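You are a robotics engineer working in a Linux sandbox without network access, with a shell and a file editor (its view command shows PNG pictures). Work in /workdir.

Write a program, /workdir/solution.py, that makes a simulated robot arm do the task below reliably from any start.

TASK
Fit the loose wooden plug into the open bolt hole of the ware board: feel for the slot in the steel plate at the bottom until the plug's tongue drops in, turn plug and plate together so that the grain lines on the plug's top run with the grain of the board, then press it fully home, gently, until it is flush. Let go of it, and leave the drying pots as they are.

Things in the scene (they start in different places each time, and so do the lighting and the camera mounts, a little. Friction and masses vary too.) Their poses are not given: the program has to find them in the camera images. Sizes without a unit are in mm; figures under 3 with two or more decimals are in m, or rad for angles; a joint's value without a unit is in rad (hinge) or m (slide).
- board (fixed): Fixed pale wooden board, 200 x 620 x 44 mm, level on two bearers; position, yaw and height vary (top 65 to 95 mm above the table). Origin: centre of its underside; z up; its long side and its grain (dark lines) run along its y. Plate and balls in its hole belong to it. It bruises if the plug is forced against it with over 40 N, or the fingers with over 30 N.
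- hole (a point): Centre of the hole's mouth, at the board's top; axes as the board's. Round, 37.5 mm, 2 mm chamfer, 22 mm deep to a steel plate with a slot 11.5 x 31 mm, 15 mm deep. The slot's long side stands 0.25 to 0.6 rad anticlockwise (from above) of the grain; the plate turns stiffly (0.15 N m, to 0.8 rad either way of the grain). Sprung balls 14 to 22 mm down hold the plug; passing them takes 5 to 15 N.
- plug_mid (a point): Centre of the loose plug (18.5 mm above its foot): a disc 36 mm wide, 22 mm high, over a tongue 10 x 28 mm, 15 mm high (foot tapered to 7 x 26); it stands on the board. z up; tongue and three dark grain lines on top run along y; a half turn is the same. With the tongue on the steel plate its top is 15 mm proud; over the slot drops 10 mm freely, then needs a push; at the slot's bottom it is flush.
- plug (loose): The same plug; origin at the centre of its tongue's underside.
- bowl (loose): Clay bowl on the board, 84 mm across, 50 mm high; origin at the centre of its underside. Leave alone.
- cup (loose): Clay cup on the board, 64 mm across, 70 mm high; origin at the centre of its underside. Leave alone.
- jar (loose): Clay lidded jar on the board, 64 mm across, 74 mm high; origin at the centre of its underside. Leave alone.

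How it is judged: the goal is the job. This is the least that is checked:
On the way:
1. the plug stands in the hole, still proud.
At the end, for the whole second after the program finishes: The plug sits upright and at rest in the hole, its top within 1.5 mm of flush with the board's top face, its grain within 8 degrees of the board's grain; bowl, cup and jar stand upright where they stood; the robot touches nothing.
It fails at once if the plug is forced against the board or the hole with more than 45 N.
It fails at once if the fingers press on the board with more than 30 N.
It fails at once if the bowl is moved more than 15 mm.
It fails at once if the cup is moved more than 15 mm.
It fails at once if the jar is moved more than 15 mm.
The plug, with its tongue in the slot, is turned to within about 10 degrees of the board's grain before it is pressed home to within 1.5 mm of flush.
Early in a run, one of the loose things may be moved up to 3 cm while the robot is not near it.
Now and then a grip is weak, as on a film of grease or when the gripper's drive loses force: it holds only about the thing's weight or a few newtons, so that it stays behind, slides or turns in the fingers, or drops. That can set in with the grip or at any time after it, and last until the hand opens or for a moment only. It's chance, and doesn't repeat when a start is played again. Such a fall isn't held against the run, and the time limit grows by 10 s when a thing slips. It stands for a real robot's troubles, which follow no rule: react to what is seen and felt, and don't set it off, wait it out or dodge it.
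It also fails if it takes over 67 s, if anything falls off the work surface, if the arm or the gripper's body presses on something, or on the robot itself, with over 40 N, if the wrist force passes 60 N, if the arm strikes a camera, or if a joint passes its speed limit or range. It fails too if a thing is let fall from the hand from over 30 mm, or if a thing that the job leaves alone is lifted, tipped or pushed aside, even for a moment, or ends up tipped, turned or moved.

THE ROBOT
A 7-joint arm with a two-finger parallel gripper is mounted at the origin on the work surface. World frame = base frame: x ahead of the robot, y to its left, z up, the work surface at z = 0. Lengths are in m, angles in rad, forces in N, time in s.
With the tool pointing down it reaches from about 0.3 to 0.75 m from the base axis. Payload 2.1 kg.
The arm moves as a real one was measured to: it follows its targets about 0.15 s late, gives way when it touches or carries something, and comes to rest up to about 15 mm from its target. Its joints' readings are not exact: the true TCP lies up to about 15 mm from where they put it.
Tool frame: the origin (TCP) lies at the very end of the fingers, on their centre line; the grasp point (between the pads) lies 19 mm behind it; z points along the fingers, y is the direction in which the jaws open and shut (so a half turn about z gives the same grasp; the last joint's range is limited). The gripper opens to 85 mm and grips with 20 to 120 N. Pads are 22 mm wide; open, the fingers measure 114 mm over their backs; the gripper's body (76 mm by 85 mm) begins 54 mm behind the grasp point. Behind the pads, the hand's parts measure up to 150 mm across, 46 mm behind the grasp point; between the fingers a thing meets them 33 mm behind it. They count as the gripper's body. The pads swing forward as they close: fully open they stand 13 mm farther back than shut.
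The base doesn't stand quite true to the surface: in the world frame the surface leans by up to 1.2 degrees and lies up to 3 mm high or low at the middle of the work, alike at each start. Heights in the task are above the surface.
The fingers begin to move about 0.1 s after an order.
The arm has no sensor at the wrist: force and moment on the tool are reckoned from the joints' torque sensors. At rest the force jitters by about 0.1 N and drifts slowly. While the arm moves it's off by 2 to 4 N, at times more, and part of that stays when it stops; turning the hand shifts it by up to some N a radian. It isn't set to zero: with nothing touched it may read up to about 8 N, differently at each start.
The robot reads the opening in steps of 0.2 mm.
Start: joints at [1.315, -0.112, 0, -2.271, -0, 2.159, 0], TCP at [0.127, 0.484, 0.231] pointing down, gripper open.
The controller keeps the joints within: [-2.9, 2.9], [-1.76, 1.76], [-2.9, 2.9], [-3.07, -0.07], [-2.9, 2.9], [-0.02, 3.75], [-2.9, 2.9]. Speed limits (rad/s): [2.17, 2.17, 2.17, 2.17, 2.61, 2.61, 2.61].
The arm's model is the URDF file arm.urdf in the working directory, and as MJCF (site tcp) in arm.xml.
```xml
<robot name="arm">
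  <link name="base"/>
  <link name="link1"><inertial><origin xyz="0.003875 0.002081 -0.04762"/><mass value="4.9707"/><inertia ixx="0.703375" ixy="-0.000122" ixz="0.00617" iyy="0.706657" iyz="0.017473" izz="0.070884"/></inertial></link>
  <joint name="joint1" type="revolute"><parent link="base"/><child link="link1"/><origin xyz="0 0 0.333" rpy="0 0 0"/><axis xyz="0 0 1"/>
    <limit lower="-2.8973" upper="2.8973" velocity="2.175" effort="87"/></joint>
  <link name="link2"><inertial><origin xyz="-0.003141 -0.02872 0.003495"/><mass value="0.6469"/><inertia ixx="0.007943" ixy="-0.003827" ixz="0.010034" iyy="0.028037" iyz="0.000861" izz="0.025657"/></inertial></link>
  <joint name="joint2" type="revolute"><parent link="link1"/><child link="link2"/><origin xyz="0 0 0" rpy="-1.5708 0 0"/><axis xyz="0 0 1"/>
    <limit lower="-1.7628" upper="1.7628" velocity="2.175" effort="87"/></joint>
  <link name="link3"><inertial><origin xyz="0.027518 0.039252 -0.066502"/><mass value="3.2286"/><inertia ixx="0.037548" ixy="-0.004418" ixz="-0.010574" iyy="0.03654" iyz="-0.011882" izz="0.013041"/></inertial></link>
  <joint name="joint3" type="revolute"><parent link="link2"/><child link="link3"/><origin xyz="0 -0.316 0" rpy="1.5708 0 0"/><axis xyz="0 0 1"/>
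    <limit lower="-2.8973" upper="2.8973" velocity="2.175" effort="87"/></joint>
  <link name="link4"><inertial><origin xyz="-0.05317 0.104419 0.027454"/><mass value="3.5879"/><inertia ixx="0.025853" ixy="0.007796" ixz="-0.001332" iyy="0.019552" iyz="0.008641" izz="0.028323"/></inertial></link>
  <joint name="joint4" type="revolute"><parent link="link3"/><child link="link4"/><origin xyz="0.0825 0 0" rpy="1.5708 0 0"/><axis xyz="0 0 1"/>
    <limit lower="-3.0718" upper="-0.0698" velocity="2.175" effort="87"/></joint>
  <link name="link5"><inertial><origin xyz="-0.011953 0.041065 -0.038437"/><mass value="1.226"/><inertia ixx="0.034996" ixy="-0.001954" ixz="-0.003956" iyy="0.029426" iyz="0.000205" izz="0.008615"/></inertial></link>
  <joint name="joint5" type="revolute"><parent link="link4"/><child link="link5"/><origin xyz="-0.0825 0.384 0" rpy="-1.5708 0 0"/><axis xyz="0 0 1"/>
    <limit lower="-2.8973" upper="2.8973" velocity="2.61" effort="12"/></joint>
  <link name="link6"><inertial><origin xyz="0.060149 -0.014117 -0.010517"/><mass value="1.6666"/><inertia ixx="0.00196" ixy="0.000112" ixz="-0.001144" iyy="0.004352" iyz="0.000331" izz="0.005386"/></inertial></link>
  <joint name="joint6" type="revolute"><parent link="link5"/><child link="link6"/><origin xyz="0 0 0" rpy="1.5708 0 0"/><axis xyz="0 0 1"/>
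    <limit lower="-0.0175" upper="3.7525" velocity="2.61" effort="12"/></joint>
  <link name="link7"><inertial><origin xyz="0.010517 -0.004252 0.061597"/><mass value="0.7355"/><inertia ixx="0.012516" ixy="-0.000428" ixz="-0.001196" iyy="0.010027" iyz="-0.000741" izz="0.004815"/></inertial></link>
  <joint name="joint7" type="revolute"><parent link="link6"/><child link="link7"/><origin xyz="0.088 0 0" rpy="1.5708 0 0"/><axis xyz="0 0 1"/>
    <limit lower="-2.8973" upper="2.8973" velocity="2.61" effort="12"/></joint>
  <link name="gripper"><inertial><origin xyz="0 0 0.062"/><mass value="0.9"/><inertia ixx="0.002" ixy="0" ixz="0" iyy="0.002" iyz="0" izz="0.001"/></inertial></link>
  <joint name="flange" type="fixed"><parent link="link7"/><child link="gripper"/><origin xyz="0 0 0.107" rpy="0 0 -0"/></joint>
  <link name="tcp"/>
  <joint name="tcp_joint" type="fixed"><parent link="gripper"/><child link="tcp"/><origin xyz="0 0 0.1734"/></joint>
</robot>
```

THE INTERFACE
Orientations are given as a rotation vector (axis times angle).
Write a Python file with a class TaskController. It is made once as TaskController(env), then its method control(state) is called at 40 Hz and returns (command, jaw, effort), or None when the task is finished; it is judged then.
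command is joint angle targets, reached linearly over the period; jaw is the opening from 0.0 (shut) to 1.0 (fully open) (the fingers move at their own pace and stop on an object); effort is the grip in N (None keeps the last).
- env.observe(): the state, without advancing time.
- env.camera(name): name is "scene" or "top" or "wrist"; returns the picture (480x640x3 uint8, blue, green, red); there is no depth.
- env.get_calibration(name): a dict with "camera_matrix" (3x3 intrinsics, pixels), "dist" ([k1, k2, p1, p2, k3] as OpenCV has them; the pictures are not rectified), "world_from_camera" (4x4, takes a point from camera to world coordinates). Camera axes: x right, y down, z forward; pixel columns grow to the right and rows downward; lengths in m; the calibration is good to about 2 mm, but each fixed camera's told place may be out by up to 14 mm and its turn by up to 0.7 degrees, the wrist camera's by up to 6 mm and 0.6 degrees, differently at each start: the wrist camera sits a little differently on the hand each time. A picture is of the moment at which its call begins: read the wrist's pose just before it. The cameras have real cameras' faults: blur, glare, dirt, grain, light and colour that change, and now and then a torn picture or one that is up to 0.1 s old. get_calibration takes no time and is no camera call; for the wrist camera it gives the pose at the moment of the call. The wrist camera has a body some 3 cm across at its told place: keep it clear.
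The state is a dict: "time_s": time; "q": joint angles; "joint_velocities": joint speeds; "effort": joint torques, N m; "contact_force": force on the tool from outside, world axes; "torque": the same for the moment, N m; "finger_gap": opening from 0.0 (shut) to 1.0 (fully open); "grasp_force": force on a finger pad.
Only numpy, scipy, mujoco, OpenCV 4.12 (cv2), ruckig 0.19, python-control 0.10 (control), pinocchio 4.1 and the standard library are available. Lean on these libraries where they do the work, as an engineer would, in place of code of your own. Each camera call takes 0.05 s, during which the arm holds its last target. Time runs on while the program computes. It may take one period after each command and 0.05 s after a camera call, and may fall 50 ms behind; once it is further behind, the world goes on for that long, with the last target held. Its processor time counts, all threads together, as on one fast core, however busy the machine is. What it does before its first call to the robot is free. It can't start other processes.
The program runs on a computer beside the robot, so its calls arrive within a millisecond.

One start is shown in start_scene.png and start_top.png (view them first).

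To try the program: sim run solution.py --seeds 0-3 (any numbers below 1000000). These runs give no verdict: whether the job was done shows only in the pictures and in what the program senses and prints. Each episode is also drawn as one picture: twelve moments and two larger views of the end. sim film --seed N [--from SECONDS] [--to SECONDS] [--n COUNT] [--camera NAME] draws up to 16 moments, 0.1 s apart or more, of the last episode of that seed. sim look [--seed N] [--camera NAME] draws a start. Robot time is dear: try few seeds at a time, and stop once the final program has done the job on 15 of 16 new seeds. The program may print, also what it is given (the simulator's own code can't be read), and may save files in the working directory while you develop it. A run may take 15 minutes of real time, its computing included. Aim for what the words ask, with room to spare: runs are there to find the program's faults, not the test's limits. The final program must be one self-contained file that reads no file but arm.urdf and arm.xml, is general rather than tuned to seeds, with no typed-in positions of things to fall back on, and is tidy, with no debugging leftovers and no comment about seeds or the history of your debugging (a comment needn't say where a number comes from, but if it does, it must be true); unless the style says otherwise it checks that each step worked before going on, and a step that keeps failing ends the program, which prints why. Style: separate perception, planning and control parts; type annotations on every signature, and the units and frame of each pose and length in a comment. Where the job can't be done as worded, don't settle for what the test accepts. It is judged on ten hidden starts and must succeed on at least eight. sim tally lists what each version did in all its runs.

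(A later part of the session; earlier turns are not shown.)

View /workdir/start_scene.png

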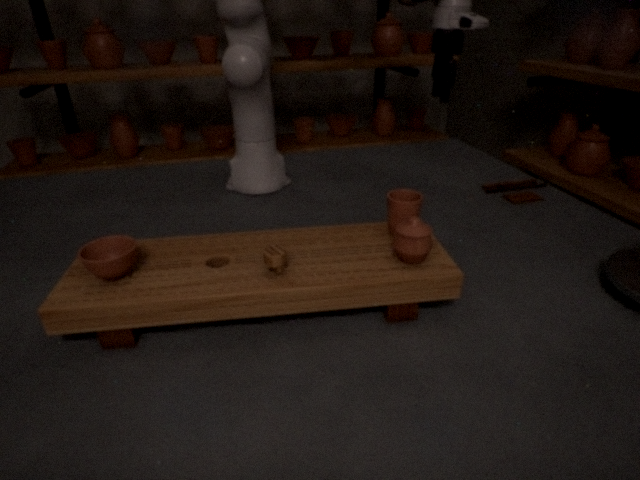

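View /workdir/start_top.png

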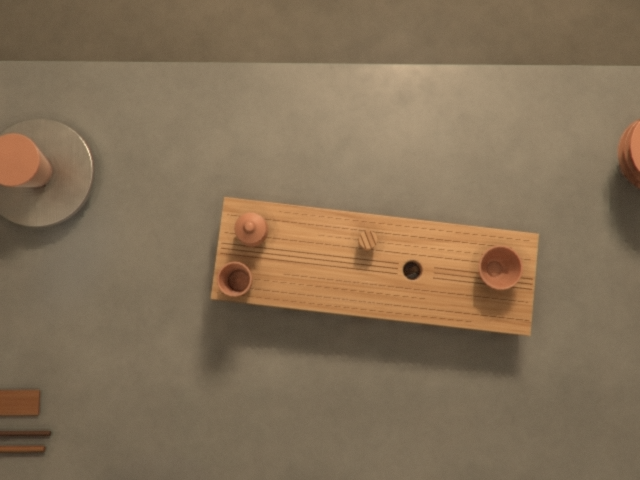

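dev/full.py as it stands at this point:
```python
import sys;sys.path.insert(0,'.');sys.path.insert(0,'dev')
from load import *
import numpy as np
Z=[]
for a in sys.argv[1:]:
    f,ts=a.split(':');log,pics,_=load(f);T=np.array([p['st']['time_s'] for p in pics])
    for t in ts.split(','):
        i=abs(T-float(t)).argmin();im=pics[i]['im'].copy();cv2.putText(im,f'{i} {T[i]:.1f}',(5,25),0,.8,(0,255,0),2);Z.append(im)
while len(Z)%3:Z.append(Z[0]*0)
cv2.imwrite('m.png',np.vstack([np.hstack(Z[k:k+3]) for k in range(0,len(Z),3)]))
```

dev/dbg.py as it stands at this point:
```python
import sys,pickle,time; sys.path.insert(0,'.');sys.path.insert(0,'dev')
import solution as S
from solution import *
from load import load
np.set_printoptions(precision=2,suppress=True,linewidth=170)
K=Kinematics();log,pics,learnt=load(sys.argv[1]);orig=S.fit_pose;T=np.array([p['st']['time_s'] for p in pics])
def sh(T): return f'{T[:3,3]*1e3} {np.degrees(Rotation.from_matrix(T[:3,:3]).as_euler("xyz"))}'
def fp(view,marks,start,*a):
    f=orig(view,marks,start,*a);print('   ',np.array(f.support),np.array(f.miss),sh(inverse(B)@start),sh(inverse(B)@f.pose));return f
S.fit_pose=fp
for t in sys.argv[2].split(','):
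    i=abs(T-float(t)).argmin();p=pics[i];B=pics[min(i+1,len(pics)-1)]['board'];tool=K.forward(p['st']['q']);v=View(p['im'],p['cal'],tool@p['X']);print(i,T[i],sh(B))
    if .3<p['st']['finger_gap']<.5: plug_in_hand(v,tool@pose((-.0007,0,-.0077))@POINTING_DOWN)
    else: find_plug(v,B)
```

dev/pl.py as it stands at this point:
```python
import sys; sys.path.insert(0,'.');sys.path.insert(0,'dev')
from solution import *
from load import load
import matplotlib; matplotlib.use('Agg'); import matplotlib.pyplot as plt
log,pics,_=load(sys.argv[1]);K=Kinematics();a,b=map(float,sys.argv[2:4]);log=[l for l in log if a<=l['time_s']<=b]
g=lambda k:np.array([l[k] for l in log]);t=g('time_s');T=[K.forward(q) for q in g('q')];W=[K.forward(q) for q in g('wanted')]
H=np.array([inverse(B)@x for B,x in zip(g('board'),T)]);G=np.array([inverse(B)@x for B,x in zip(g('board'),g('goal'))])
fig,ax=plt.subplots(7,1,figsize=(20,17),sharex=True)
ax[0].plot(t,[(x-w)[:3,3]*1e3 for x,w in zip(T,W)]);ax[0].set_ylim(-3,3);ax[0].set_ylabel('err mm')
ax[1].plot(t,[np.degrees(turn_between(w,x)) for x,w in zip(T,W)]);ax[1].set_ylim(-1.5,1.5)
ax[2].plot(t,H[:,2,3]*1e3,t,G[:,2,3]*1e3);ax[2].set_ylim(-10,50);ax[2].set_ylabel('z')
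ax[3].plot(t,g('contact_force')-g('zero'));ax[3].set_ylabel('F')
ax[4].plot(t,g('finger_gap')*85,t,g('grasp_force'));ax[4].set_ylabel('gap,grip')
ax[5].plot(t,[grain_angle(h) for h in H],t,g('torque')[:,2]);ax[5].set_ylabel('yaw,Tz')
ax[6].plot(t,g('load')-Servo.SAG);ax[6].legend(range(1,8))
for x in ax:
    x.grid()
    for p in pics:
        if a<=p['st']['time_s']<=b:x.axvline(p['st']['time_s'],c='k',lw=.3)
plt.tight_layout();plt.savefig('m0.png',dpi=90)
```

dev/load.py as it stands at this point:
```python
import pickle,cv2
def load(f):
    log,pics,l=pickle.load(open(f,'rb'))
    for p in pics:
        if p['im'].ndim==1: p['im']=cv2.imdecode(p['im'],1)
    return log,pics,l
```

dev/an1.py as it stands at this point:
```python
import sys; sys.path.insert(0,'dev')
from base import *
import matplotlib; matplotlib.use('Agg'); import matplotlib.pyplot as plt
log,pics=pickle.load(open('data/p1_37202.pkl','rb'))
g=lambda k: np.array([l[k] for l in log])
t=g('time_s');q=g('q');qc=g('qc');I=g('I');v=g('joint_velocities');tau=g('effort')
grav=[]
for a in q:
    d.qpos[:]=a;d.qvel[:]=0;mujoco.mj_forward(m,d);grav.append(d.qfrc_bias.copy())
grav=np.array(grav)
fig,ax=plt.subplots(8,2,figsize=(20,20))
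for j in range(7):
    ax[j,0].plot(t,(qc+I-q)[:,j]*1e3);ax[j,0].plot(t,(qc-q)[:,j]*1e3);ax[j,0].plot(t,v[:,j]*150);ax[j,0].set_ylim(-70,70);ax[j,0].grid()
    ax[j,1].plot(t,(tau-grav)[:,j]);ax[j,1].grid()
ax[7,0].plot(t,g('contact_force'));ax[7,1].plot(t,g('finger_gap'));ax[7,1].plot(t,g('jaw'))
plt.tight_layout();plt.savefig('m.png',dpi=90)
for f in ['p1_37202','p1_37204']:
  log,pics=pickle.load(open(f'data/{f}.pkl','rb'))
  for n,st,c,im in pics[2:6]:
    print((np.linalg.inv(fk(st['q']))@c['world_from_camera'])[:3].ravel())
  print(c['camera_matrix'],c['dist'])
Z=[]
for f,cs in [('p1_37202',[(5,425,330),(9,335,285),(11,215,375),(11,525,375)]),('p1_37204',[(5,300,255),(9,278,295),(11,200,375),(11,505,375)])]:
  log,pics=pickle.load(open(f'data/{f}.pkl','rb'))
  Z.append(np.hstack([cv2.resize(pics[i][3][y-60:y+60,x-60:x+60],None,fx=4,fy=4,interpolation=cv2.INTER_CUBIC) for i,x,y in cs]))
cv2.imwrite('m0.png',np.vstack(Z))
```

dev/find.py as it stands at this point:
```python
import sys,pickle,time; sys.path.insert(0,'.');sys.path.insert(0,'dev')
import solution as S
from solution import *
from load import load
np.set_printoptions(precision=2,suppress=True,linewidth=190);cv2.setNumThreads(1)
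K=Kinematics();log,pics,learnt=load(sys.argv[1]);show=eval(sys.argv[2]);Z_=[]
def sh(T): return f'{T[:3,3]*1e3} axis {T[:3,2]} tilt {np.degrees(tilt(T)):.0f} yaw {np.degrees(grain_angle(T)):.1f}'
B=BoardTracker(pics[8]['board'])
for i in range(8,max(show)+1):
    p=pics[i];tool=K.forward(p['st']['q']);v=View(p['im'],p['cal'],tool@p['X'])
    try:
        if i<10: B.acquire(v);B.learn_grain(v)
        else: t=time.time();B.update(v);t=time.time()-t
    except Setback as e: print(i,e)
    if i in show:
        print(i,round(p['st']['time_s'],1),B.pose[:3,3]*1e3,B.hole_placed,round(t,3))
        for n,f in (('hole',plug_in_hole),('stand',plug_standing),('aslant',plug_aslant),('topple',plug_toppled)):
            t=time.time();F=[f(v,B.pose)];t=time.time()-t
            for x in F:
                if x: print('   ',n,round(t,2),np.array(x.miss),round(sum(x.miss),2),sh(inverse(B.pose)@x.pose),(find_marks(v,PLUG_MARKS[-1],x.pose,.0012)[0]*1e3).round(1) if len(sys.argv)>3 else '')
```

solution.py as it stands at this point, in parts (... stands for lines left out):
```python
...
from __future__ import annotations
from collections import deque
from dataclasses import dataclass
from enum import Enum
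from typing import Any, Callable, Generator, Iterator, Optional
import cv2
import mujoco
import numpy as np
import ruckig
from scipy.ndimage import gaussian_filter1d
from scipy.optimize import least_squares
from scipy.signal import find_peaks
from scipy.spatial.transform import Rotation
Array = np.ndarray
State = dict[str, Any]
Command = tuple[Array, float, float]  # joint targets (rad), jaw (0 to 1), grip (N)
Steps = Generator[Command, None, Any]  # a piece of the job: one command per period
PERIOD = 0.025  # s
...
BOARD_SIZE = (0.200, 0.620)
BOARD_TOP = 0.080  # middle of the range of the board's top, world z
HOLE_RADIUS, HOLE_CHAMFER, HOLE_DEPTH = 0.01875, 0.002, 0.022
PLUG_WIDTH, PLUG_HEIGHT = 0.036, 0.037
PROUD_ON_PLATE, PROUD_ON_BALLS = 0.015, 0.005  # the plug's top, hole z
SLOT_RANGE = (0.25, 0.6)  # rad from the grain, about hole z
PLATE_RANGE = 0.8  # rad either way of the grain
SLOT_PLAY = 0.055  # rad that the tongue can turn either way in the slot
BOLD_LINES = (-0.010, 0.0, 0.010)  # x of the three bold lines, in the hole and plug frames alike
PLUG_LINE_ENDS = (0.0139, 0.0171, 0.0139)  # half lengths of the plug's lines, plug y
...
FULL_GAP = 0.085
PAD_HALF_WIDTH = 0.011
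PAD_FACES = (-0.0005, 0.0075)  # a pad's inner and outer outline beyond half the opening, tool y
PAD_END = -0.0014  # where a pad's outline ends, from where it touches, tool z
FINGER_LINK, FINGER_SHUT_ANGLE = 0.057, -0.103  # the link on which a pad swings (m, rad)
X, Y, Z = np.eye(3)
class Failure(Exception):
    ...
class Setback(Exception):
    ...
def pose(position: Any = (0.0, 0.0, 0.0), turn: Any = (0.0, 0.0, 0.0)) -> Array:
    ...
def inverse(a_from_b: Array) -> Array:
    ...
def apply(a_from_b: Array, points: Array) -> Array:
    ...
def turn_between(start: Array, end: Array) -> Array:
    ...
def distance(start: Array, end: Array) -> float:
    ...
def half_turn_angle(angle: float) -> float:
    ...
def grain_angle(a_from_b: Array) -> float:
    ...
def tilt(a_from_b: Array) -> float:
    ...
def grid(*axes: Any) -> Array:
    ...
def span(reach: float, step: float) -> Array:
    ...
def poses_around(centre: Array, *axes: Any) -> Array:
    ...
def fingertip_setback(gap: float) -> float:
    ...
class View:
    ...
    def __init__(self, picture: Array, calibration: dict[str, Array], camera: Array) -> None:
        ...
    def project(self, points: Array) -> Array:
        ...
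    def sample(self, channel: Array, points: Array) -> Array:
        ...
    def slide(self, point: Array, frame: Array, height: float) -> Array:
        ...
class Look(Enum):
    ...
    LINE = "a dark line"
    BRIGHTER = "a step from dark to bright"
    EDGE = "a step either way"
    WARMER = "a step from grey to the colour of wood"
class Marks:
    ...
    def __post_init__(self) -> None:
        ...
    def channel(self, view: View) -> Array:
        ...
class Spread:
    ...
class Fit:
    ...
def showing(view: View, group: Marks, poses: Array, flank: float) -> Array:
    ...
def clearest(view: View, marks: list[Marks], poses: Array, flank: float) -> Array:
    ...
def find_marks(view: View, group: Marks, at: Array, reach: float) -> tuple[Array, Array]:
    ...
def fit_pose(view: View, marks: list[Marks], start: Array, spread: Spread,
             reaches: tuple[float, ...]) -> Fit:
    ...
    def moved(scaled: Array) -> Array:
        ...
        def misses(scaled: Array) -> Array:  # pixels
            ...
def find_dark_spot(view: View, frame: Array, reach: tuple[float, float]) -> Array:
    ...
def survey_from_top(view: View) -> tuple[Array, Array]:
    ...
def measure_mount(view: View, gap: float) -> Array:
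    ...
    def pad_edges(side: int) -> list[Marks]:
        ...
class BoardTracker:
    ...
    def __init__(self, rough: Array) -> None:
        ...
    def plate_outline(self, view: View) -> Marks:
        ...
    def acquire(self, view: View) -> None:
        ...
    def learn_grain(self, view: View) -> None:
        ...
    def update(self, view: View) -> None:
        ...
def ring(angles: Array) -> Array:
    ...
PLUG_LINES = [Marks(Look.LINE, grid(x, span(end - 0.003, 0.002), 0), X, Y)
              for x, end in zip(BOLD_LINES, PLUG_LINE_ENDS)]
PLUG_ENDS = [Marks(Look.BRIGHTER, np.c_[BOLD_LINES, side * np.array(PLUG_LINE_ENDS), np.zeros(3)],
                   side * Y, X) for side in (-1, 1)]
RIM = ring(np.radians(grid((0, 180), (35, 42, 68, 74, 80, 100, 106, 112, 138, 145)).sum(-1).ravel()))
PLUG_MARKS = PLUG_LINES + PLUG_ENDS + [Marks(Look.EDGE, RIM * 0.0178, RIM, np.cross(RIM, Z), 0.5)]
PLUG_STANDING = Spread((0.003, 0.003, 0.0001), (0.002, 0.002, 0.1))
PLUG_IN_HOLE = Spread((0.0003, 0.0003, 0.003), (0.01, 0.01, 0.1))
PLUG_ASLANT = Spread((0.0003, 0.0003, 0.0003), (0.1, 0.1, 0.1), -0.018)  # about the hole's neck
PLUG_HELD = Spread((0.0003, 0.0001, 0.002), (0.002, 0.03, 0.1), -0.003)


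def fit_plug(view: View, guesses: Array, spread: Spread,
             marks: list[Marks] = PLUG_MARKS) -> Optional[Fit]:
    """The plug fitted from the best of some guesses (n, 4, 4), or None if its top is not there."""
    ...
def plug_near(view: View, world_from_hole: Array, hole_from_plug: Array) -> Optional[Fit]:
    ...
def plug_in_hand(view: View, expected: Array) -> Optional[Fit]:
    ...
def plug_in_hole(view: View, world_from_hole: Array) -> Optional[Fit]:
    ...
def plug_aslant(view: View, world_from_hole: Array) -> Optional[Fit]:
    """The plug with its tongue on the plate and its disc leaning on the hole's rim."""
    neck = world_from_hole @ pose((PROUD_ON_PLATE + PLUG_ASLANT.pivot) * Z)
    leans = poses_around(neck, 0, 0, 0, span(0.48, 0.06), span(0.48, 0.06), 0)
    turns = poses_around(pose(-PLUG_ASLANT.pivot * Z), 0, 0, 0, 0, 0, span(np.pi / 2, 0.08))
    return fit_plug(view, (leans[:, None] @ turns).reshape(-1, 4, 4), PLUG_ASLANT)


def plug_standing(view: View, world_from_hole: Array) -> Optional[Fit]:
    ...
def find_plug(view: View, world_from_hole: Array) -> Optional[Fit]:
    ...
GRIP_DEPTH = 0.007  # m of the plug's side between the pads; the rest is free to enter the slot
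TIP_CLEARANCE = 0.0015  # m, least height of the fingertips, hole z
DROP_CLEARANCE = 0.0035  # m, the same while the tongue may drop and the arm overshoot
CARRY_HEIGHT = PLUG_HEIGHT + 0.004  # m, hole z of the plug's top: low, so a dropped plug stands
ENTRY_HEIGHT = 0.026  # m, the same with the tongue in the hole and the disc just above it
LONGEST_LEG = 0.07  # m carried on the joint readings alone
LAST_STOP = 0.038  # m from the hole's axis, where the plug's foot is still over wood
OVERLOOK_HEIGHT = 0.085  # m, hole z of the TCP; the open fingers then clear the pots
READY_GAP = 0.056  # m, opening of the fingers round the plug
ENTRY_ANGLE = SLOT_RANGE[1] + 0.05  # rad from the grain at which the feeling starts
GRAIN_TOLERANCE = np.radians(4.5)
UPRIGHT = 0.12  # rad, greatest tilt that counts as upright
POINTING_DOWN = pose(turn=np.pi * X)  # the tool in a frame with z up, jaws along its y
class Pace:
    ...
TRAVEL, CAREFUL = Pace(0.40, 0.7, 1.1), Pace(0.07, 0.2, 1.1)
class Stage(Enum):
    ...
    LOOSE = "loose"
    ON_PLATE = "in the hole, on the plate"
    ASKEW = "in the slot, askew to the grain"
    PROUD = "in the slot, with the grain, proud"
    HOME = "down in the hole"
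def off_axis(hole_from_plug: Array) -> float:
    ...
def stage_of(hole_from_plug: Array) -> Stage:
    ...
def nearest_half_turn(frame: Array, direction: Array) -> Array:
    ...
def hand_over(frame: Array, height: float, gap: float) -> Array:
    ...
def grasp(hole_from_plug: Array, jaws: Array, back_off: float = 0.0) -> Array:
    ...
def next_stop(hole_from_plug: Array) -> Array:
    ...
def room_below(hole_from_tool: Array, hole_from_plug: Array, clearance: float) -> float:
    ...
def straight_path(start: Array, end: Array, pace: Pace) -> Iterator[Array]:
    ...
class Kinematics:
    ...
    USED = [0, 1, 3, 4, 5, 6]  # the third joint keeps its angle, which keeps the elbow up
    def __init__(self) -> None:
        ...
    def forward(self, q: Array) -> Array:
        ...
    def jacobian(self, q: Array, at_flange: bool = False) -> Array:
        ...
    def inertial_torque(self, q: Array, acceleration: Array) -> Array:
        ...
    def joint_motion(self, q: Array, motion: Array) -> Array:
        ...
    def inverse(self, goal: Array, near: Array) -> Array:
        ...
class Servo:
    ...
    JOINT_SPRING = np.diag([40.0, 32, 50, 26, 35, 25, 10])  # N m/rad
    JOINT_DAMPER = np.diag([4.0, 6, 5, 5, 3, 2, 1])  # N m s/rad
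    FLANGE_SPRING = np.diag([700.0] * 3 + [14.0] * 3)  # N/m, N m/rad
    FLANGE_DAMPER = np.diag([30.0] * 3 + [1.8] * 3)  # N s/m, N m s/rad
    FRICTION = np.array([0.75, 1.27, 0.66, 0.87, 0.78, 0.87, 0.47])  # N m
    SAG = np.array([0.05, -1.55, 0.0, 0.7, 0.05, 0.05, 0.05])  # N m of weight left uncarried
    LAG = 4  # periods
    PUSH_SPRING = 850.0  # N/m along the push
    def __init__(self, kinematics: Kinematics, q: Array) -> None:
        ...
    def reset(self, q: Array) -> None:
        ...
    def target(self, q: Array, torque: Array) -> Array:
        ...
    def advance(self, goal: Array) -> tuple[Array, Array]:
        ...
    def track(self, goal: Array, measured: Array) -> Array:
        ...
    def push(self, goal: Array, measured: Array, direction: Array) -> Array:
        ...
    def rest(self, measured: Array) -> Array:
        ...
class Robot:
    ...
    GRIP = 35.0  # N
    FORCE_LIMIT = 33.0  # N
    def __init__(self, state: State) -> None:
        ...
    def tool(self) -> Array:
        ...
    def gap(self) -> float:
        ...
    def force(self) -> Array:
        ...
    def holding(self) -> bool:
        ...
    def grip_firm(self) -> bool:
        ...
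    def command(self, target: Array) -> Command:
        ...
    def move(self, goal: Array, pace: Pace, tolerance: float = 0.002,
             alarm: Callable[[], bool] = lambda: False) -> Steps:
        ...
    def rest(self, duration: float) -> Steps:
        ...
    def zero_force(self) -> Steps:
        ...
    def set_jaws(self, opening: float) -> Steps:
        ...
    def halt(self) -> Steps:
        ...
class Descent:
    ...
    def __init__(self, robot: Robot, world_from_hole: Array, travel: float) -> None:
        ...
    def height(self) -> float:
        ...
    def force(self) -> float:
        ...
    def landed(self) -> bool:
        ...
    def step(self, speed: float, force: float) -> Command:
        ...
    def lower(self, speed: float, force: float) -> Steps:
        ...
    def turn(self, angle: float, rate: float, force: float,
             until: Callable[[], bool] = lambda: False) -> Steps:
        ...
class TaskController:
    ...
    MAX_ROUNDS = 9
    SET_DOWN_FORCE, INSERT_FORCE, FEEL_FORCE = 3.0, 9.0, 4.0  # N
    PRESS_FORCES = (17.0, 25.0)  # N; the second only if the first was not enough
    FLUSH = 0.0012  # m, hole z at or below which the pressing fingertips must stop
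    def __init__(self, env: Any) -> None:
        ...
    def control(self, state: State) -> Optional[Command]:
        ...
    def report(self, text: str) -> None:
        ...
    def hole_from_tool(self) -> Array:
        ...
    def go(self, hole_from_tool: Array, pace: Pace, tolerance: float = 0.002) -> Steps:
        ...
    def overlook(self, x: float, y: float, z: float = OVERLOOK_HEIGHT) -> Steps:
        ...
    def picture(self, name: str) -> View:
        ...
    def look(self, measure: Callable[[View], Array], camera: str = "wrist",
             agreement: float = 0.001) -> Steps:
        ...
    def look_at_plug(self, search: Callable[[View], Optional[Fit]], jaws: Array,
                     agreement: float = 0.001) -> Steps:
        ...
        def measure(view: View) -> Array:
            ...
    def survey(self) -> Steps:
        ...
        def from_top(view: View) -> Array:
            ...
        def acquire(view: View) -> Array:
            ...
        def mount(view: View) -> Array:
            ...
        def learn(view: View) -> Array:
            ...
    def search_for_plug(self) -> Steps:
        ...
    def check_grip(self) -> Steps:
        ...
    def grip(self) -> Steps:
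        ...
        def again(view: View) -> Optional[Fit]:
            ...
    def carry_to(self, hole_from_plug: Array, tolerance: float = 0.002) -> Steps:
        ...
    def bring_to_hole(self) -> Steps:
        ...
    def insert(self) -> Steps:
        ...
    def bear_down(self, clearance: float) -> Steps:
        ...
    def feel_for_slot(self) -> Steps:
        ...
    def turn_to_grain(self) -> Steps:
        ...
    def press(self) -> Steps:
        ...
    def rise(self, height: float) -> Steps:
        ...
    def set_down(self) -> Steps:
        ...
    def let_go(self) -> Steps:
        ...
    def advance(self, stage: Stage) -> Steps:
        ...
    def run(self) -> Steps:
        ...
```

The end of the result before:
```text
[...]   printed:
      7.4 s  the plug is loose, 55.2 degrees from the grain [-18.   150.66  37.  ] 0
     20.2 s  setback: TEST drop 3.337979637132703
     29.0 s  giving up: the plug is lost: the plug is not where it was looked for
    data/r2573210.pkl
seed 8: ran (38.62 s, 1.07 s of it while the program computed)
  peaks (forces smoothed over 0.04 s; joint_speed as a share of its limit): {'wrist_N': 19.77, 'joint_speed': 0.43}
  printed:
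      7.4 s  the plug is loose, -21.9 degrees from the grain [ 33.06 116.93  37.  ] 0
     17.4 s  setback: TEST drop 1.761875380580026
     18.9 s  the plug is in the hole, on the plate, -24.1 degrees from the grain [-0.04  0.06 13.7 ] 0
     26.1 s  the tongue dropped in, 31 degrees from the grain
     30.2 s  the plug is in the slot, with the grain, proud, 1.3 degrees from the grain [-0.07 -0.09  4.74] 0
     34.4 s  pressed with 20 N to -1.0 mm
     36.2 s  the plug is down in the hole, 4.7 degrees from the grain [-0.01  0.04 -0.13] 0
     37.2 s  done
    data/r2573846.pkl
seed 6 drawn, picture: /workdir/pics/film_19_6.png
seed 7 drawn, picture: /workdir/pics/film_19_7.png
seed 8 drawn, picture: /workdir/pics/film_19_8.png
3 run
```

```bash
cd /workdir; python dev/full.py data/r2573210.pkl:21,24.2,26.5,29 data/r2573846.pkl:18.9,36.2; python dev/dbg.py data/r2573210.pkl 21,24.2,26.5,29; python dev/pl.py data/r2573846.pkl 19 38
```

View /workdir/m.png

View /workdir/m0.png

```text
26 21.5917 [567.74 -11.16  91.76] [  0.04  -1.73 -11.84]
    [0.   0.93 0.   0.   0.   0.4 ] [1.3  0.14 1.3  1.3  1.3  1.05] [-0. -0.  7.] [ 0.    0.   11.46] [-0.02  0.05  7.01] [ 0.01 -0.01 11.84]
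    [0.45 1.   0.   0.   0.33 0.1 ] [0.94 0.19 1.3  1.3  0.92 1.25] [ 19.  -33.6  37. ] [ 0.   0.  82.5] [ 19.4  -33.59  37.  ] [ 0.   -0.   82.64]
    [1.   0.   0.   0.33 0.   0.1 ] [0.04 1.3  1.3  0.9  1.3  1.22] [-76.4 -96.2  37. ] [-0.  0.  0.] [-76.37 -95.16  37.  ] [-0.   -0.   -0.19]
    [0.   0.27 0.45 0.33 0.   0.  ] [1.3  1.08 0.99 0.87 1.3  1.3 ] [-17.8  89.4  37. ] [0.  0.  7.5] [-17.83  90.53  37.  ] [0.   0.   5.75]
    [0.18 0.07 1.   0.   0.33 0.45] [1.23 1.28 0.04 1.3  0.94 0.93] [-6.33 -2.11 13.72] [  1.87 -21.67  13.39] [-6.53 -1.47 13.73] [  0.32 -21.82  11.96]
28 24.2333 [569.77 -12.42  91.49] [ -0.07  -1.88 -11.97]
    [0.09 0.13 0.09 0.33 0.   0.3 ] [1.2  1.14 1.18 1.2  1.3  1.1 ] [-0. -0. 13.] [  0.     0.   -11.46] [ 0.02  0.03 13.35] [ -0.     0.   -11.64]
    [0.   1.   0.   0.   0.   0.05] [1.3  0.02 1.3  1.3  1.3  1.26] [-10.6 146.2  37. ] [-0.  0. -0.] [ -9.95 145.28  37.  ] [ 0.   -0.   -0.02]
    [0.09 0.33 0.73 0.   0.   0.15] [1.28 1.06 0.83 1.3  1.3  1.21] [-11.4 148.2  37. ] [0.   0.   4.64] [-11.03 147.61  37.  ] [0.   0.   4.81]
    [0.45 0.2  0.09 0.33 0.   0.25] [0.89 1.21 1.18 0.96 1.3  1.21] [ 82.8 139.4  37. ] [  0.     0.   -39.27] [ 81.83 138.99  37.  ] [  0.    -0.   -40.48]
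    [1.  1.  1.  1.  1.  0.9] [0.52 0.15 0.73 0.08 0.79 0.68] [ 4.27  2.13 14.36] [-4.7  14.65  8.56] [ 4.38  1.55 14.05] [-2.54 16.32  9.78]
30 26.4167 [570.85  -9.31  94.55] [  0.14  -1.16 -11.94]
    [0.   0.47 0.82 0.   0.   0.25] [1.3  0.97 0.68 1.3  1.3  1.08] [0. 0. 0.] [ 0.    0.   14.32] [0.06 0.05 0.3 ] [-0.01  0.02 15.56]
    [0.45 0.47 0.   0.   0.   0.  ] [0.94 0.97 1.3  1.3  1.3  1.3 ] [-15.8 216.2  37. ] [ 0.    0.   -5.73] [-15.86 216.21  37.  ] [-0.    0.   -4.51]
    [0.55 0.27 0.36 0.33 0.   0.15] [0.8  1.16 1.02 0.87 1.3  1.2 ] [ 40.4 200.2  37. ] [  0.     0.   -39.27] [ 40.04 200.35  37.  ] [  0.    -0.   -41.36]
    [0.09 0.73 0.82 0.67 0.   0.15] [1.21 0.48 0.64 0.6  1.3  1.2 ] [ 36.8 208.8  37. ] [  0.     0.   -46.77] [ 36.54 207.66  37.  ] [  0.    -0.   -50.62]
    [1.   1.   1.   1.   0.67 0.7 ] [0.47 0.3  1.07 0.21 0.47 0.92] [ 4.28  1.07 14.45] [-1.23 14.12  9.02] [ 4.1   1.4  14.02] [-1.63 15.55 10.89]
33 29.0 [571.7  -12.25  90.47] [  0.18  -2.18 -12.  ]
    [0.18 0.2  0.18 0.67 0.33 0.3 ] [1.19 1.18 1.24 0.69 1.25 1.1 ] [-0.  0. 16.] [  0.     0.   -11.46] [ 0.09  0.04 14.  ] [  0.06  -0.   -14.21]
    [0.   0.33 0.55 0.33 0.   0.05] [1.3  1.04 0.9  0.87 1.3  1.25] [-4.2 60.  37. ] [0.   0.   2.86] [-4.02 60.04 37.  ] [0.   0.   4.01]
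    [0.27 0.27 0.64 0.33 0.   0.2 ] [1.14 1.09 0.88 0.87 1.3  1.2 ] [-8.  14.2 37. ] [ 0.  0. 15.] [-7.93 14.45 37.  ] [-0.    0.   14.55]
    [0.18 0.2  0.73 0.33 0.33 0.25] [1.11 1.21 0.82 1.03 1.25 1.09] [-8.2 15.8 37. ] [ 0.    0.   13.23] [-8.37 16.22 37.  ] [ 0.    0.   13.91]
    [1.   1.   1.   1.   1.   0.85] [0.44 0.09 0.55 0.63 0.35 0.87] [ 4.28  1.07 14.45] [-1.23 14.12  9.02] [ 4.41  1.57 14.22] [-2.46 15.84  9.76]
```

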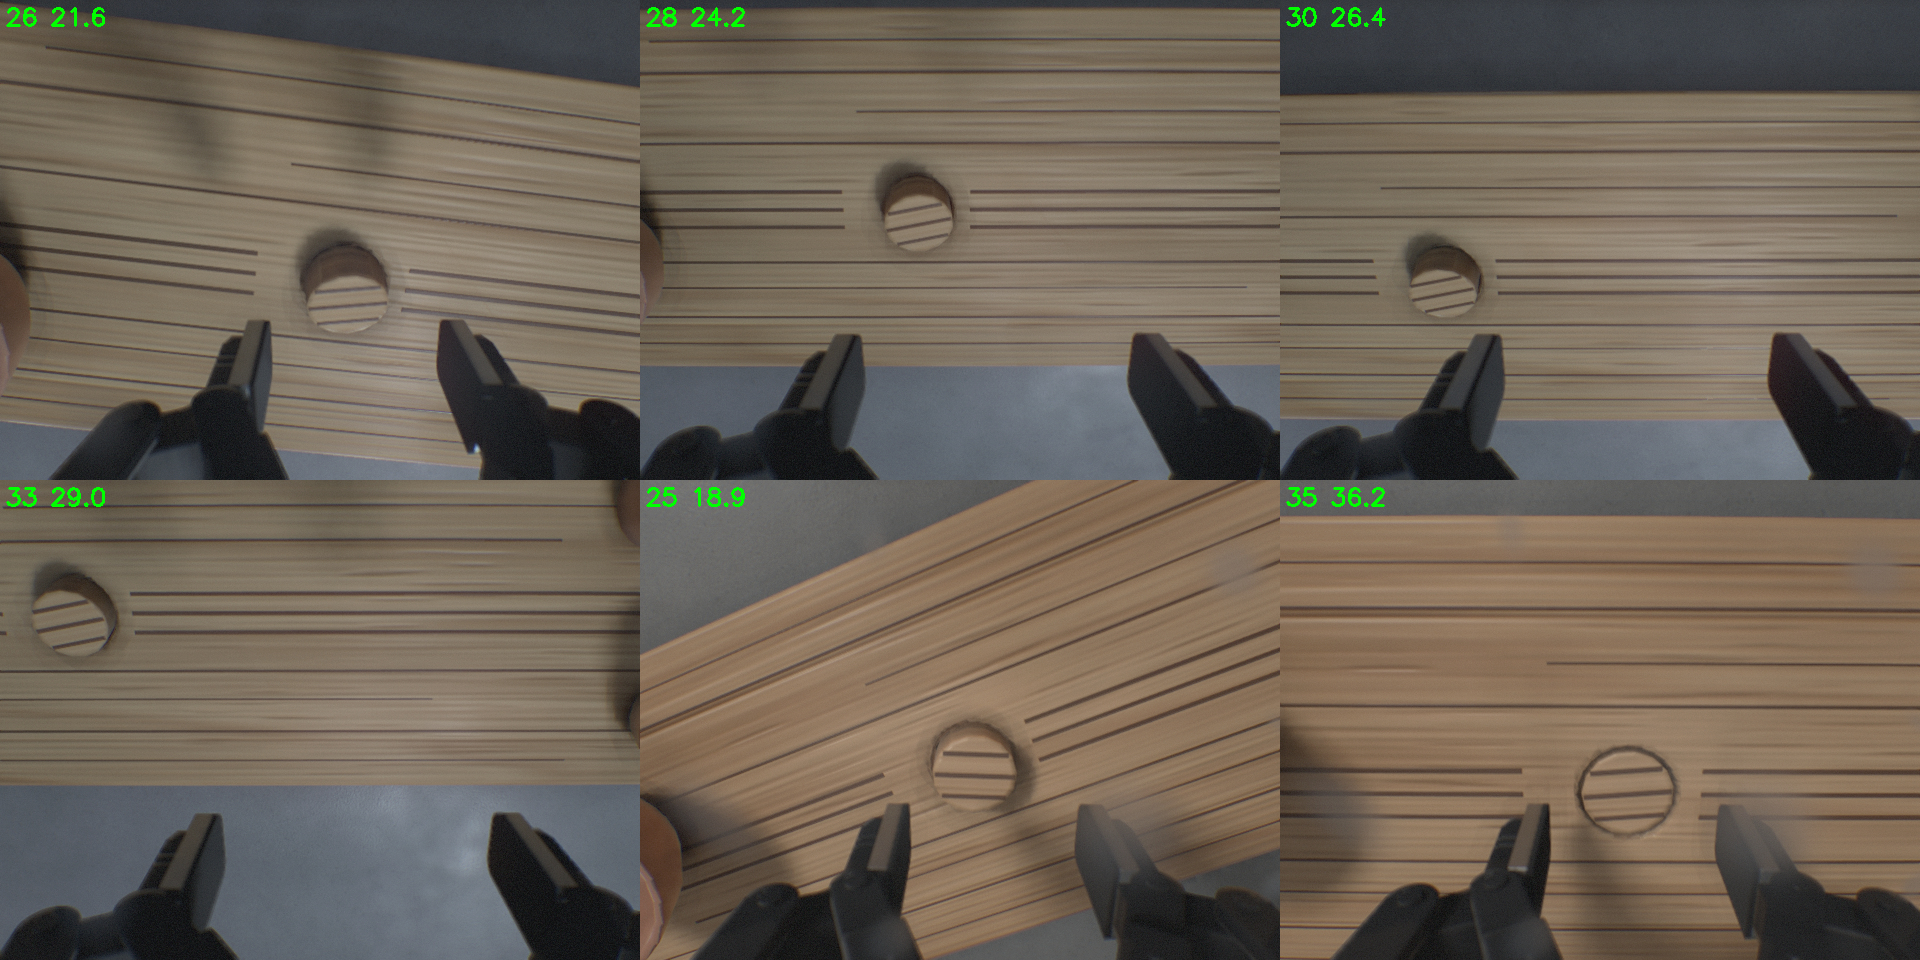

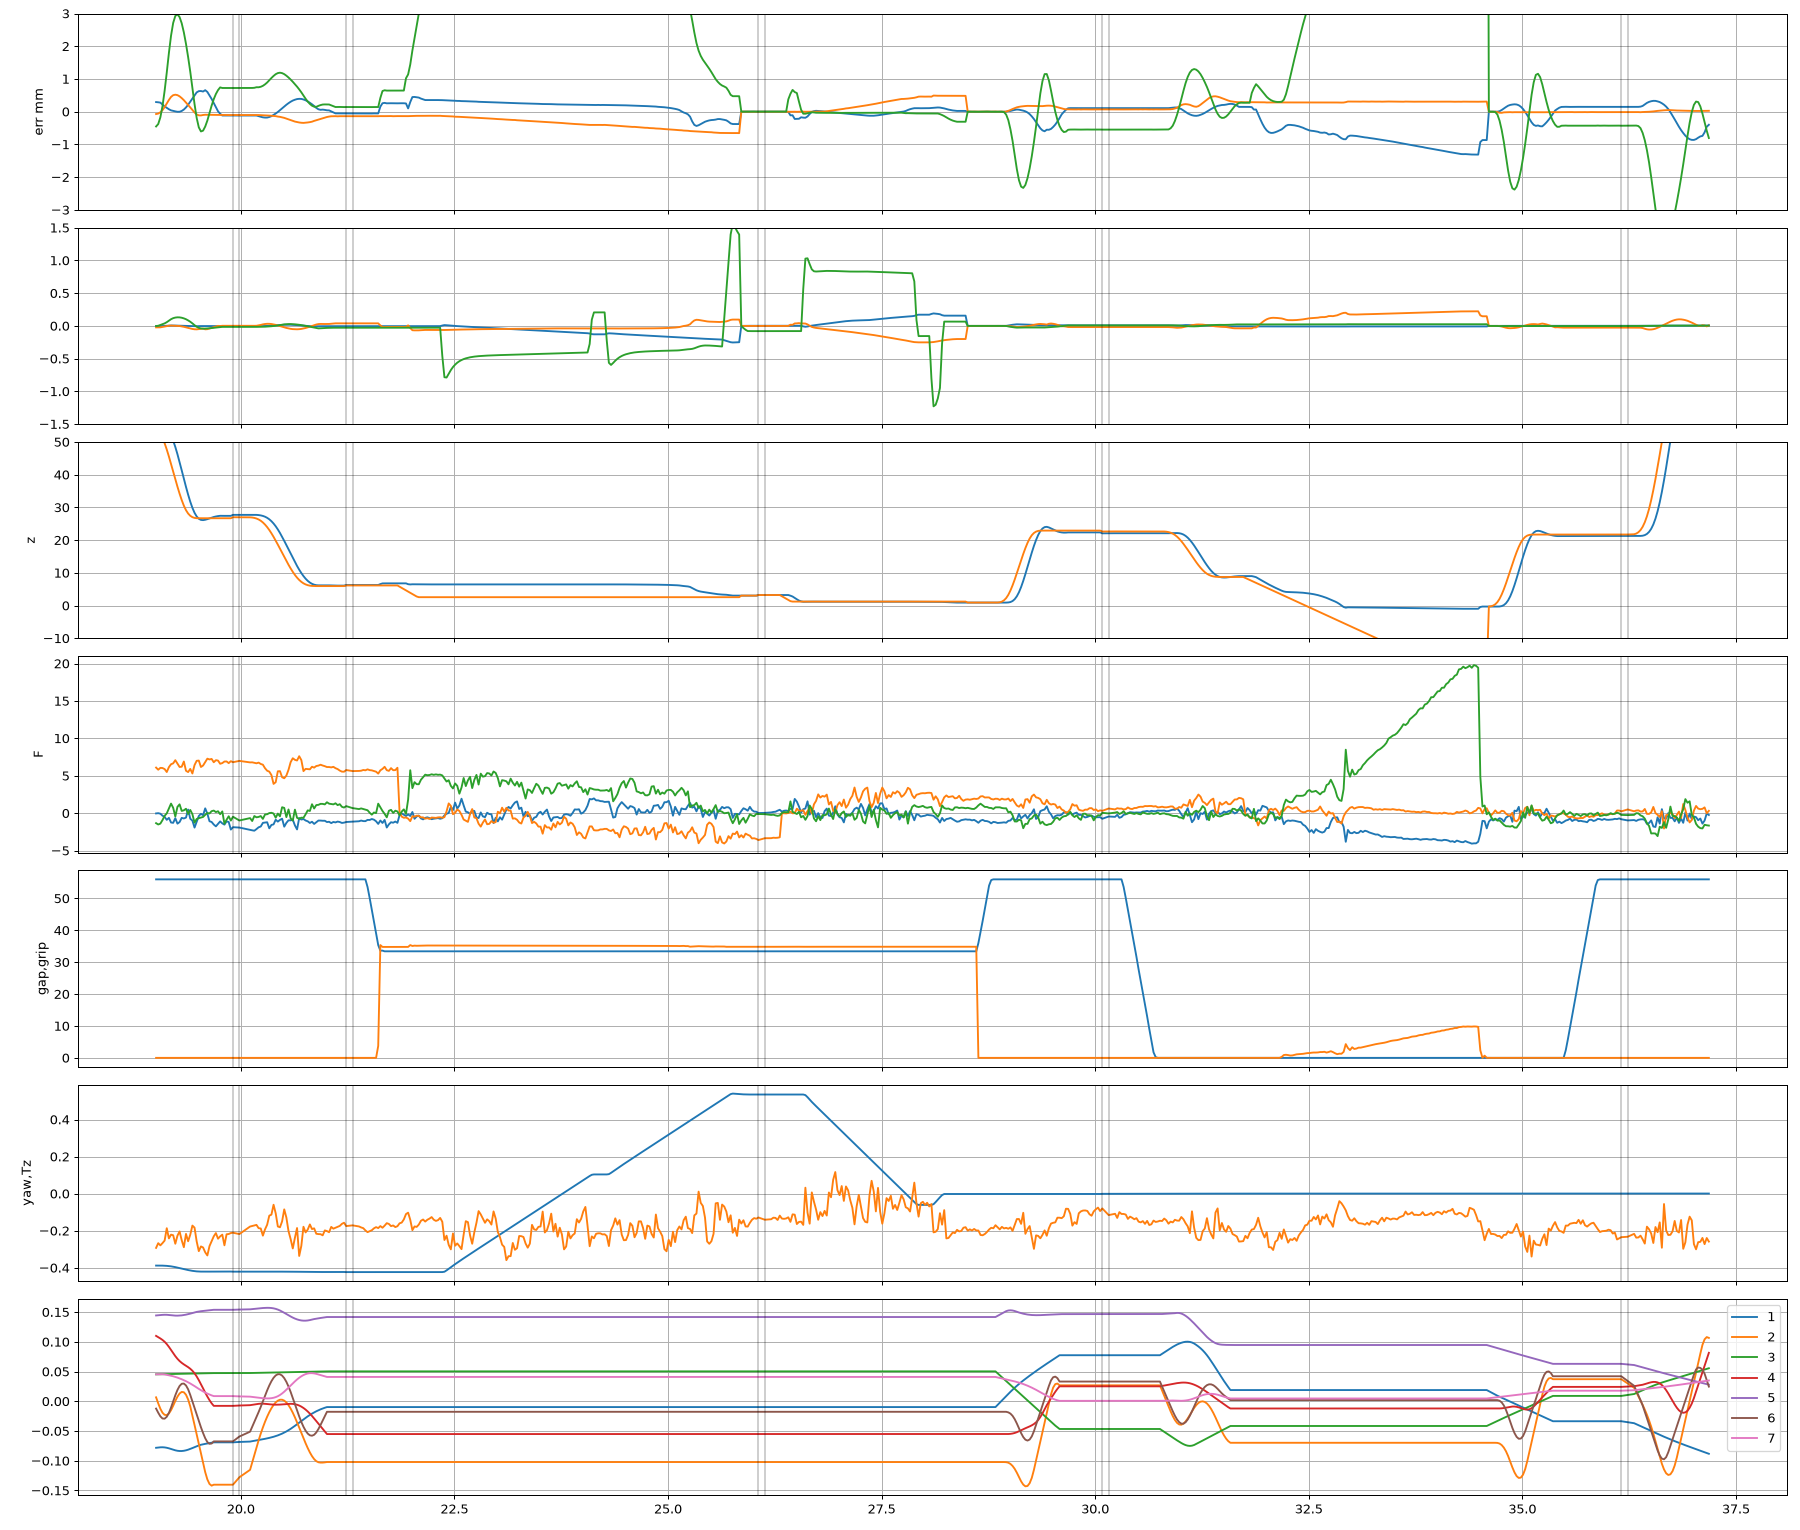

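```bash
cd /workdir; python - <<'E'
import sys;sys.path.insert(0,'dev')
s=open('solution.py').read()
def rep(a,b):
    global s
    assert s.count(a)==1,a
    s=s.replace(a,b)
def block(a,b,new):
    global s
    i=s.index(a);j=s.index(b,i) if b else len(s);s=s[:i]+new+s[j:]
rep("Spread((0.0003, 0.0003, 0.0003), (0.1, 0.1, 0.1), -0.018)","Spread((0.0015, 0.0015, 0.001), (0.1, 0.1, 0.1), -0.018)")
rep('''    leans = poses_around(neck, 0, 0, 0, span(0.48, 0.06), span(0.48, 0.06), 0)
    turns = poses_around(pose(-PLUG_ASLANT.pivot * Z), 0, 0, 0, 0, 0, span(np.pi / 2, 0.08))
    return fit_plug(view, (leans[:, None] @ turns).reshape(-1, 4, 4), PLUG_ASLANT)
''','''    leans = np.array([neck @ pose(shift * way, lean * np.cross(Z, way))
                      for way in ring(np.arange(24) * np.pi / 12)
                      for lean in (0.08, 0.16, 0.24, 0.32, 0.4) for shift in span(0.002, 0.001)])
    turns = poses_around(pose(-PLUG_ASLANT.pivot * Z), 0, 0, 0, 0, 0, span(np.pi / 2, 0.08))
    return fit_plug(view, (leans[:, None] @ turns).reshape(-1, 4, 4), PLUG_ASLANT)
''')
open('solution.py','w').write(s)
from load import *
import numpy as np
sys.path.insert(0,'.')
from solution import *
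for f in 'r2522043 r2542631 r2543493 r2542649 r2575504 r2573846'.split():
    _,p,_=load(f'data/{f}.pkl');K=Kinematics();o=[]
    for x in p[-14:]:
        if x['st']['finger_gap']>.5:
            B=x['board'];F=plug_in_hole(View(x['im'],x['cal'],K.forward(x['st']['q'])@x['X']),B)
            if F: H=inverse(B)@F.pose;o.append((round(H[2,3]*1e3,1).item(),round(np.degrees(grain_angle(H)),1).item()))
    print(f,o[1::2])
E
export OMP_NUM_THREADS=1;python dev/find.py data/r2471390.pkl 23,50 2>&1| tail -3 >/dev/null; sed -i "s/,('topple',plug_toppled)//" dev/find.py;  python dev/find.py data/r2471390.pkl 23,50; python dev/find.py data/r2472150.pkl 35; python dev/find.py data/r2573210.pkl 26,28,30,33;python dev/find.py data/r2527907.pkl 39,43
```

```text
r2522043 [(4.8, 0.7), (0.2, 0.1)]
r2542631 [(4.7, 0.6), (0.0, 0.0)]
r2543493 [(4.6, 4.1), (4.6, 4.1), (4.7, 4.3), (4.9, -0.1), (0.1, -1.2)]
r2542649 [(4.8, 3.2), (0.3, 0.9)]
r2575504 [(4.6, -2.0), (0.0, -0.1)]
r2573846 [(13.7, -24.1), (14.0, -24.2), (14.1, -24.2), (4.7, 1.3), (-0.1, 4.7)]
23 17.7 [ 556.53 -110.19   71.55] True 0.062
    aslant 0.45 [0.06 0.05 0.04 1.3  0.19 0.55] 2.19 [-4.33 -2.64 13.56] axis [-0.31 -0.23  0.92] tilt 22 yaw 40.3 
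50 30.6 [ 556.25 -109.91   71.74] True 0.058
    aslant 0.49 [0.06 0.07 0.04 1.03 0.34 0.6 ] 2.14 [-4.34 -2.46 13.37] axis [-0.32 -0.21  0.92] tilt 22 yaw 40.0 
26 21.6 [567.75 -11.15  91.75] True 0.047
    aslant 0.4 [0.23 0.03 0.11 0.56 1.3  1.14] 3.38 [ 4.89 -1.17 13.75] axis [ 0.37 -0.09  0.92] tilt 23 yaw 18.8 
28 24.2 [569.77 -12.42  91.48] True 0.054
    aslant 0.41 [0.04 0.04 0.06 0.4  0.62 0.65] 1.81 [ 4.47  1.26 13.72] axis [0.33 0.07 0.94] tilt 20 yaw 11.0 
30 26.4 [570.87  -9.33  94.51] True 0.064
    aslant 0.39 [0.06 0.04 0.06 0.87 1.3  1.03] 3.37 [ 4.45 -0.79 13.84] axis [ 0.35 -0.06  0.93] tilt 21 yaw 15.5 
33 29.0 [571.69 -12.26  90.4 ] True 0.054
    aslant 0.41 [0.04 0.06 0.02 0.13 0.3  0.78] 1.34 [ 4.46  1.4  13.97] axis [0.33 0.1  0.94] tilt 20 yaw 10.3 
39 34.3 [ 555.75 -108.17   71.58] True 0.049
    aslant 0.34 [0.02 0.05 0.04 0.93 0.85 0.87] 2.76 [-2.72 -1.35 14.32] axis [-0.14 -0.03  0.99] tilt 8 yaw 1.6 
43 38.4 [ 555.99 -108.78   72.29] True 0.052
    aslant 0.33 [0.02 0.05 0.06 0.71 0.2  0.53] 1.57 [-2.67 -1.48 14.27] axis [-0.14 -0.03  0.99] tilt 8 yaw 1.5 
Traceback (most recent call last):
  File "/workdir/dev/find.py", line 9, in <module>
    for i in range(8,max(show)+1):
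                     ~~~^^^^^^
TypeError: 'int' object is not iterable
```

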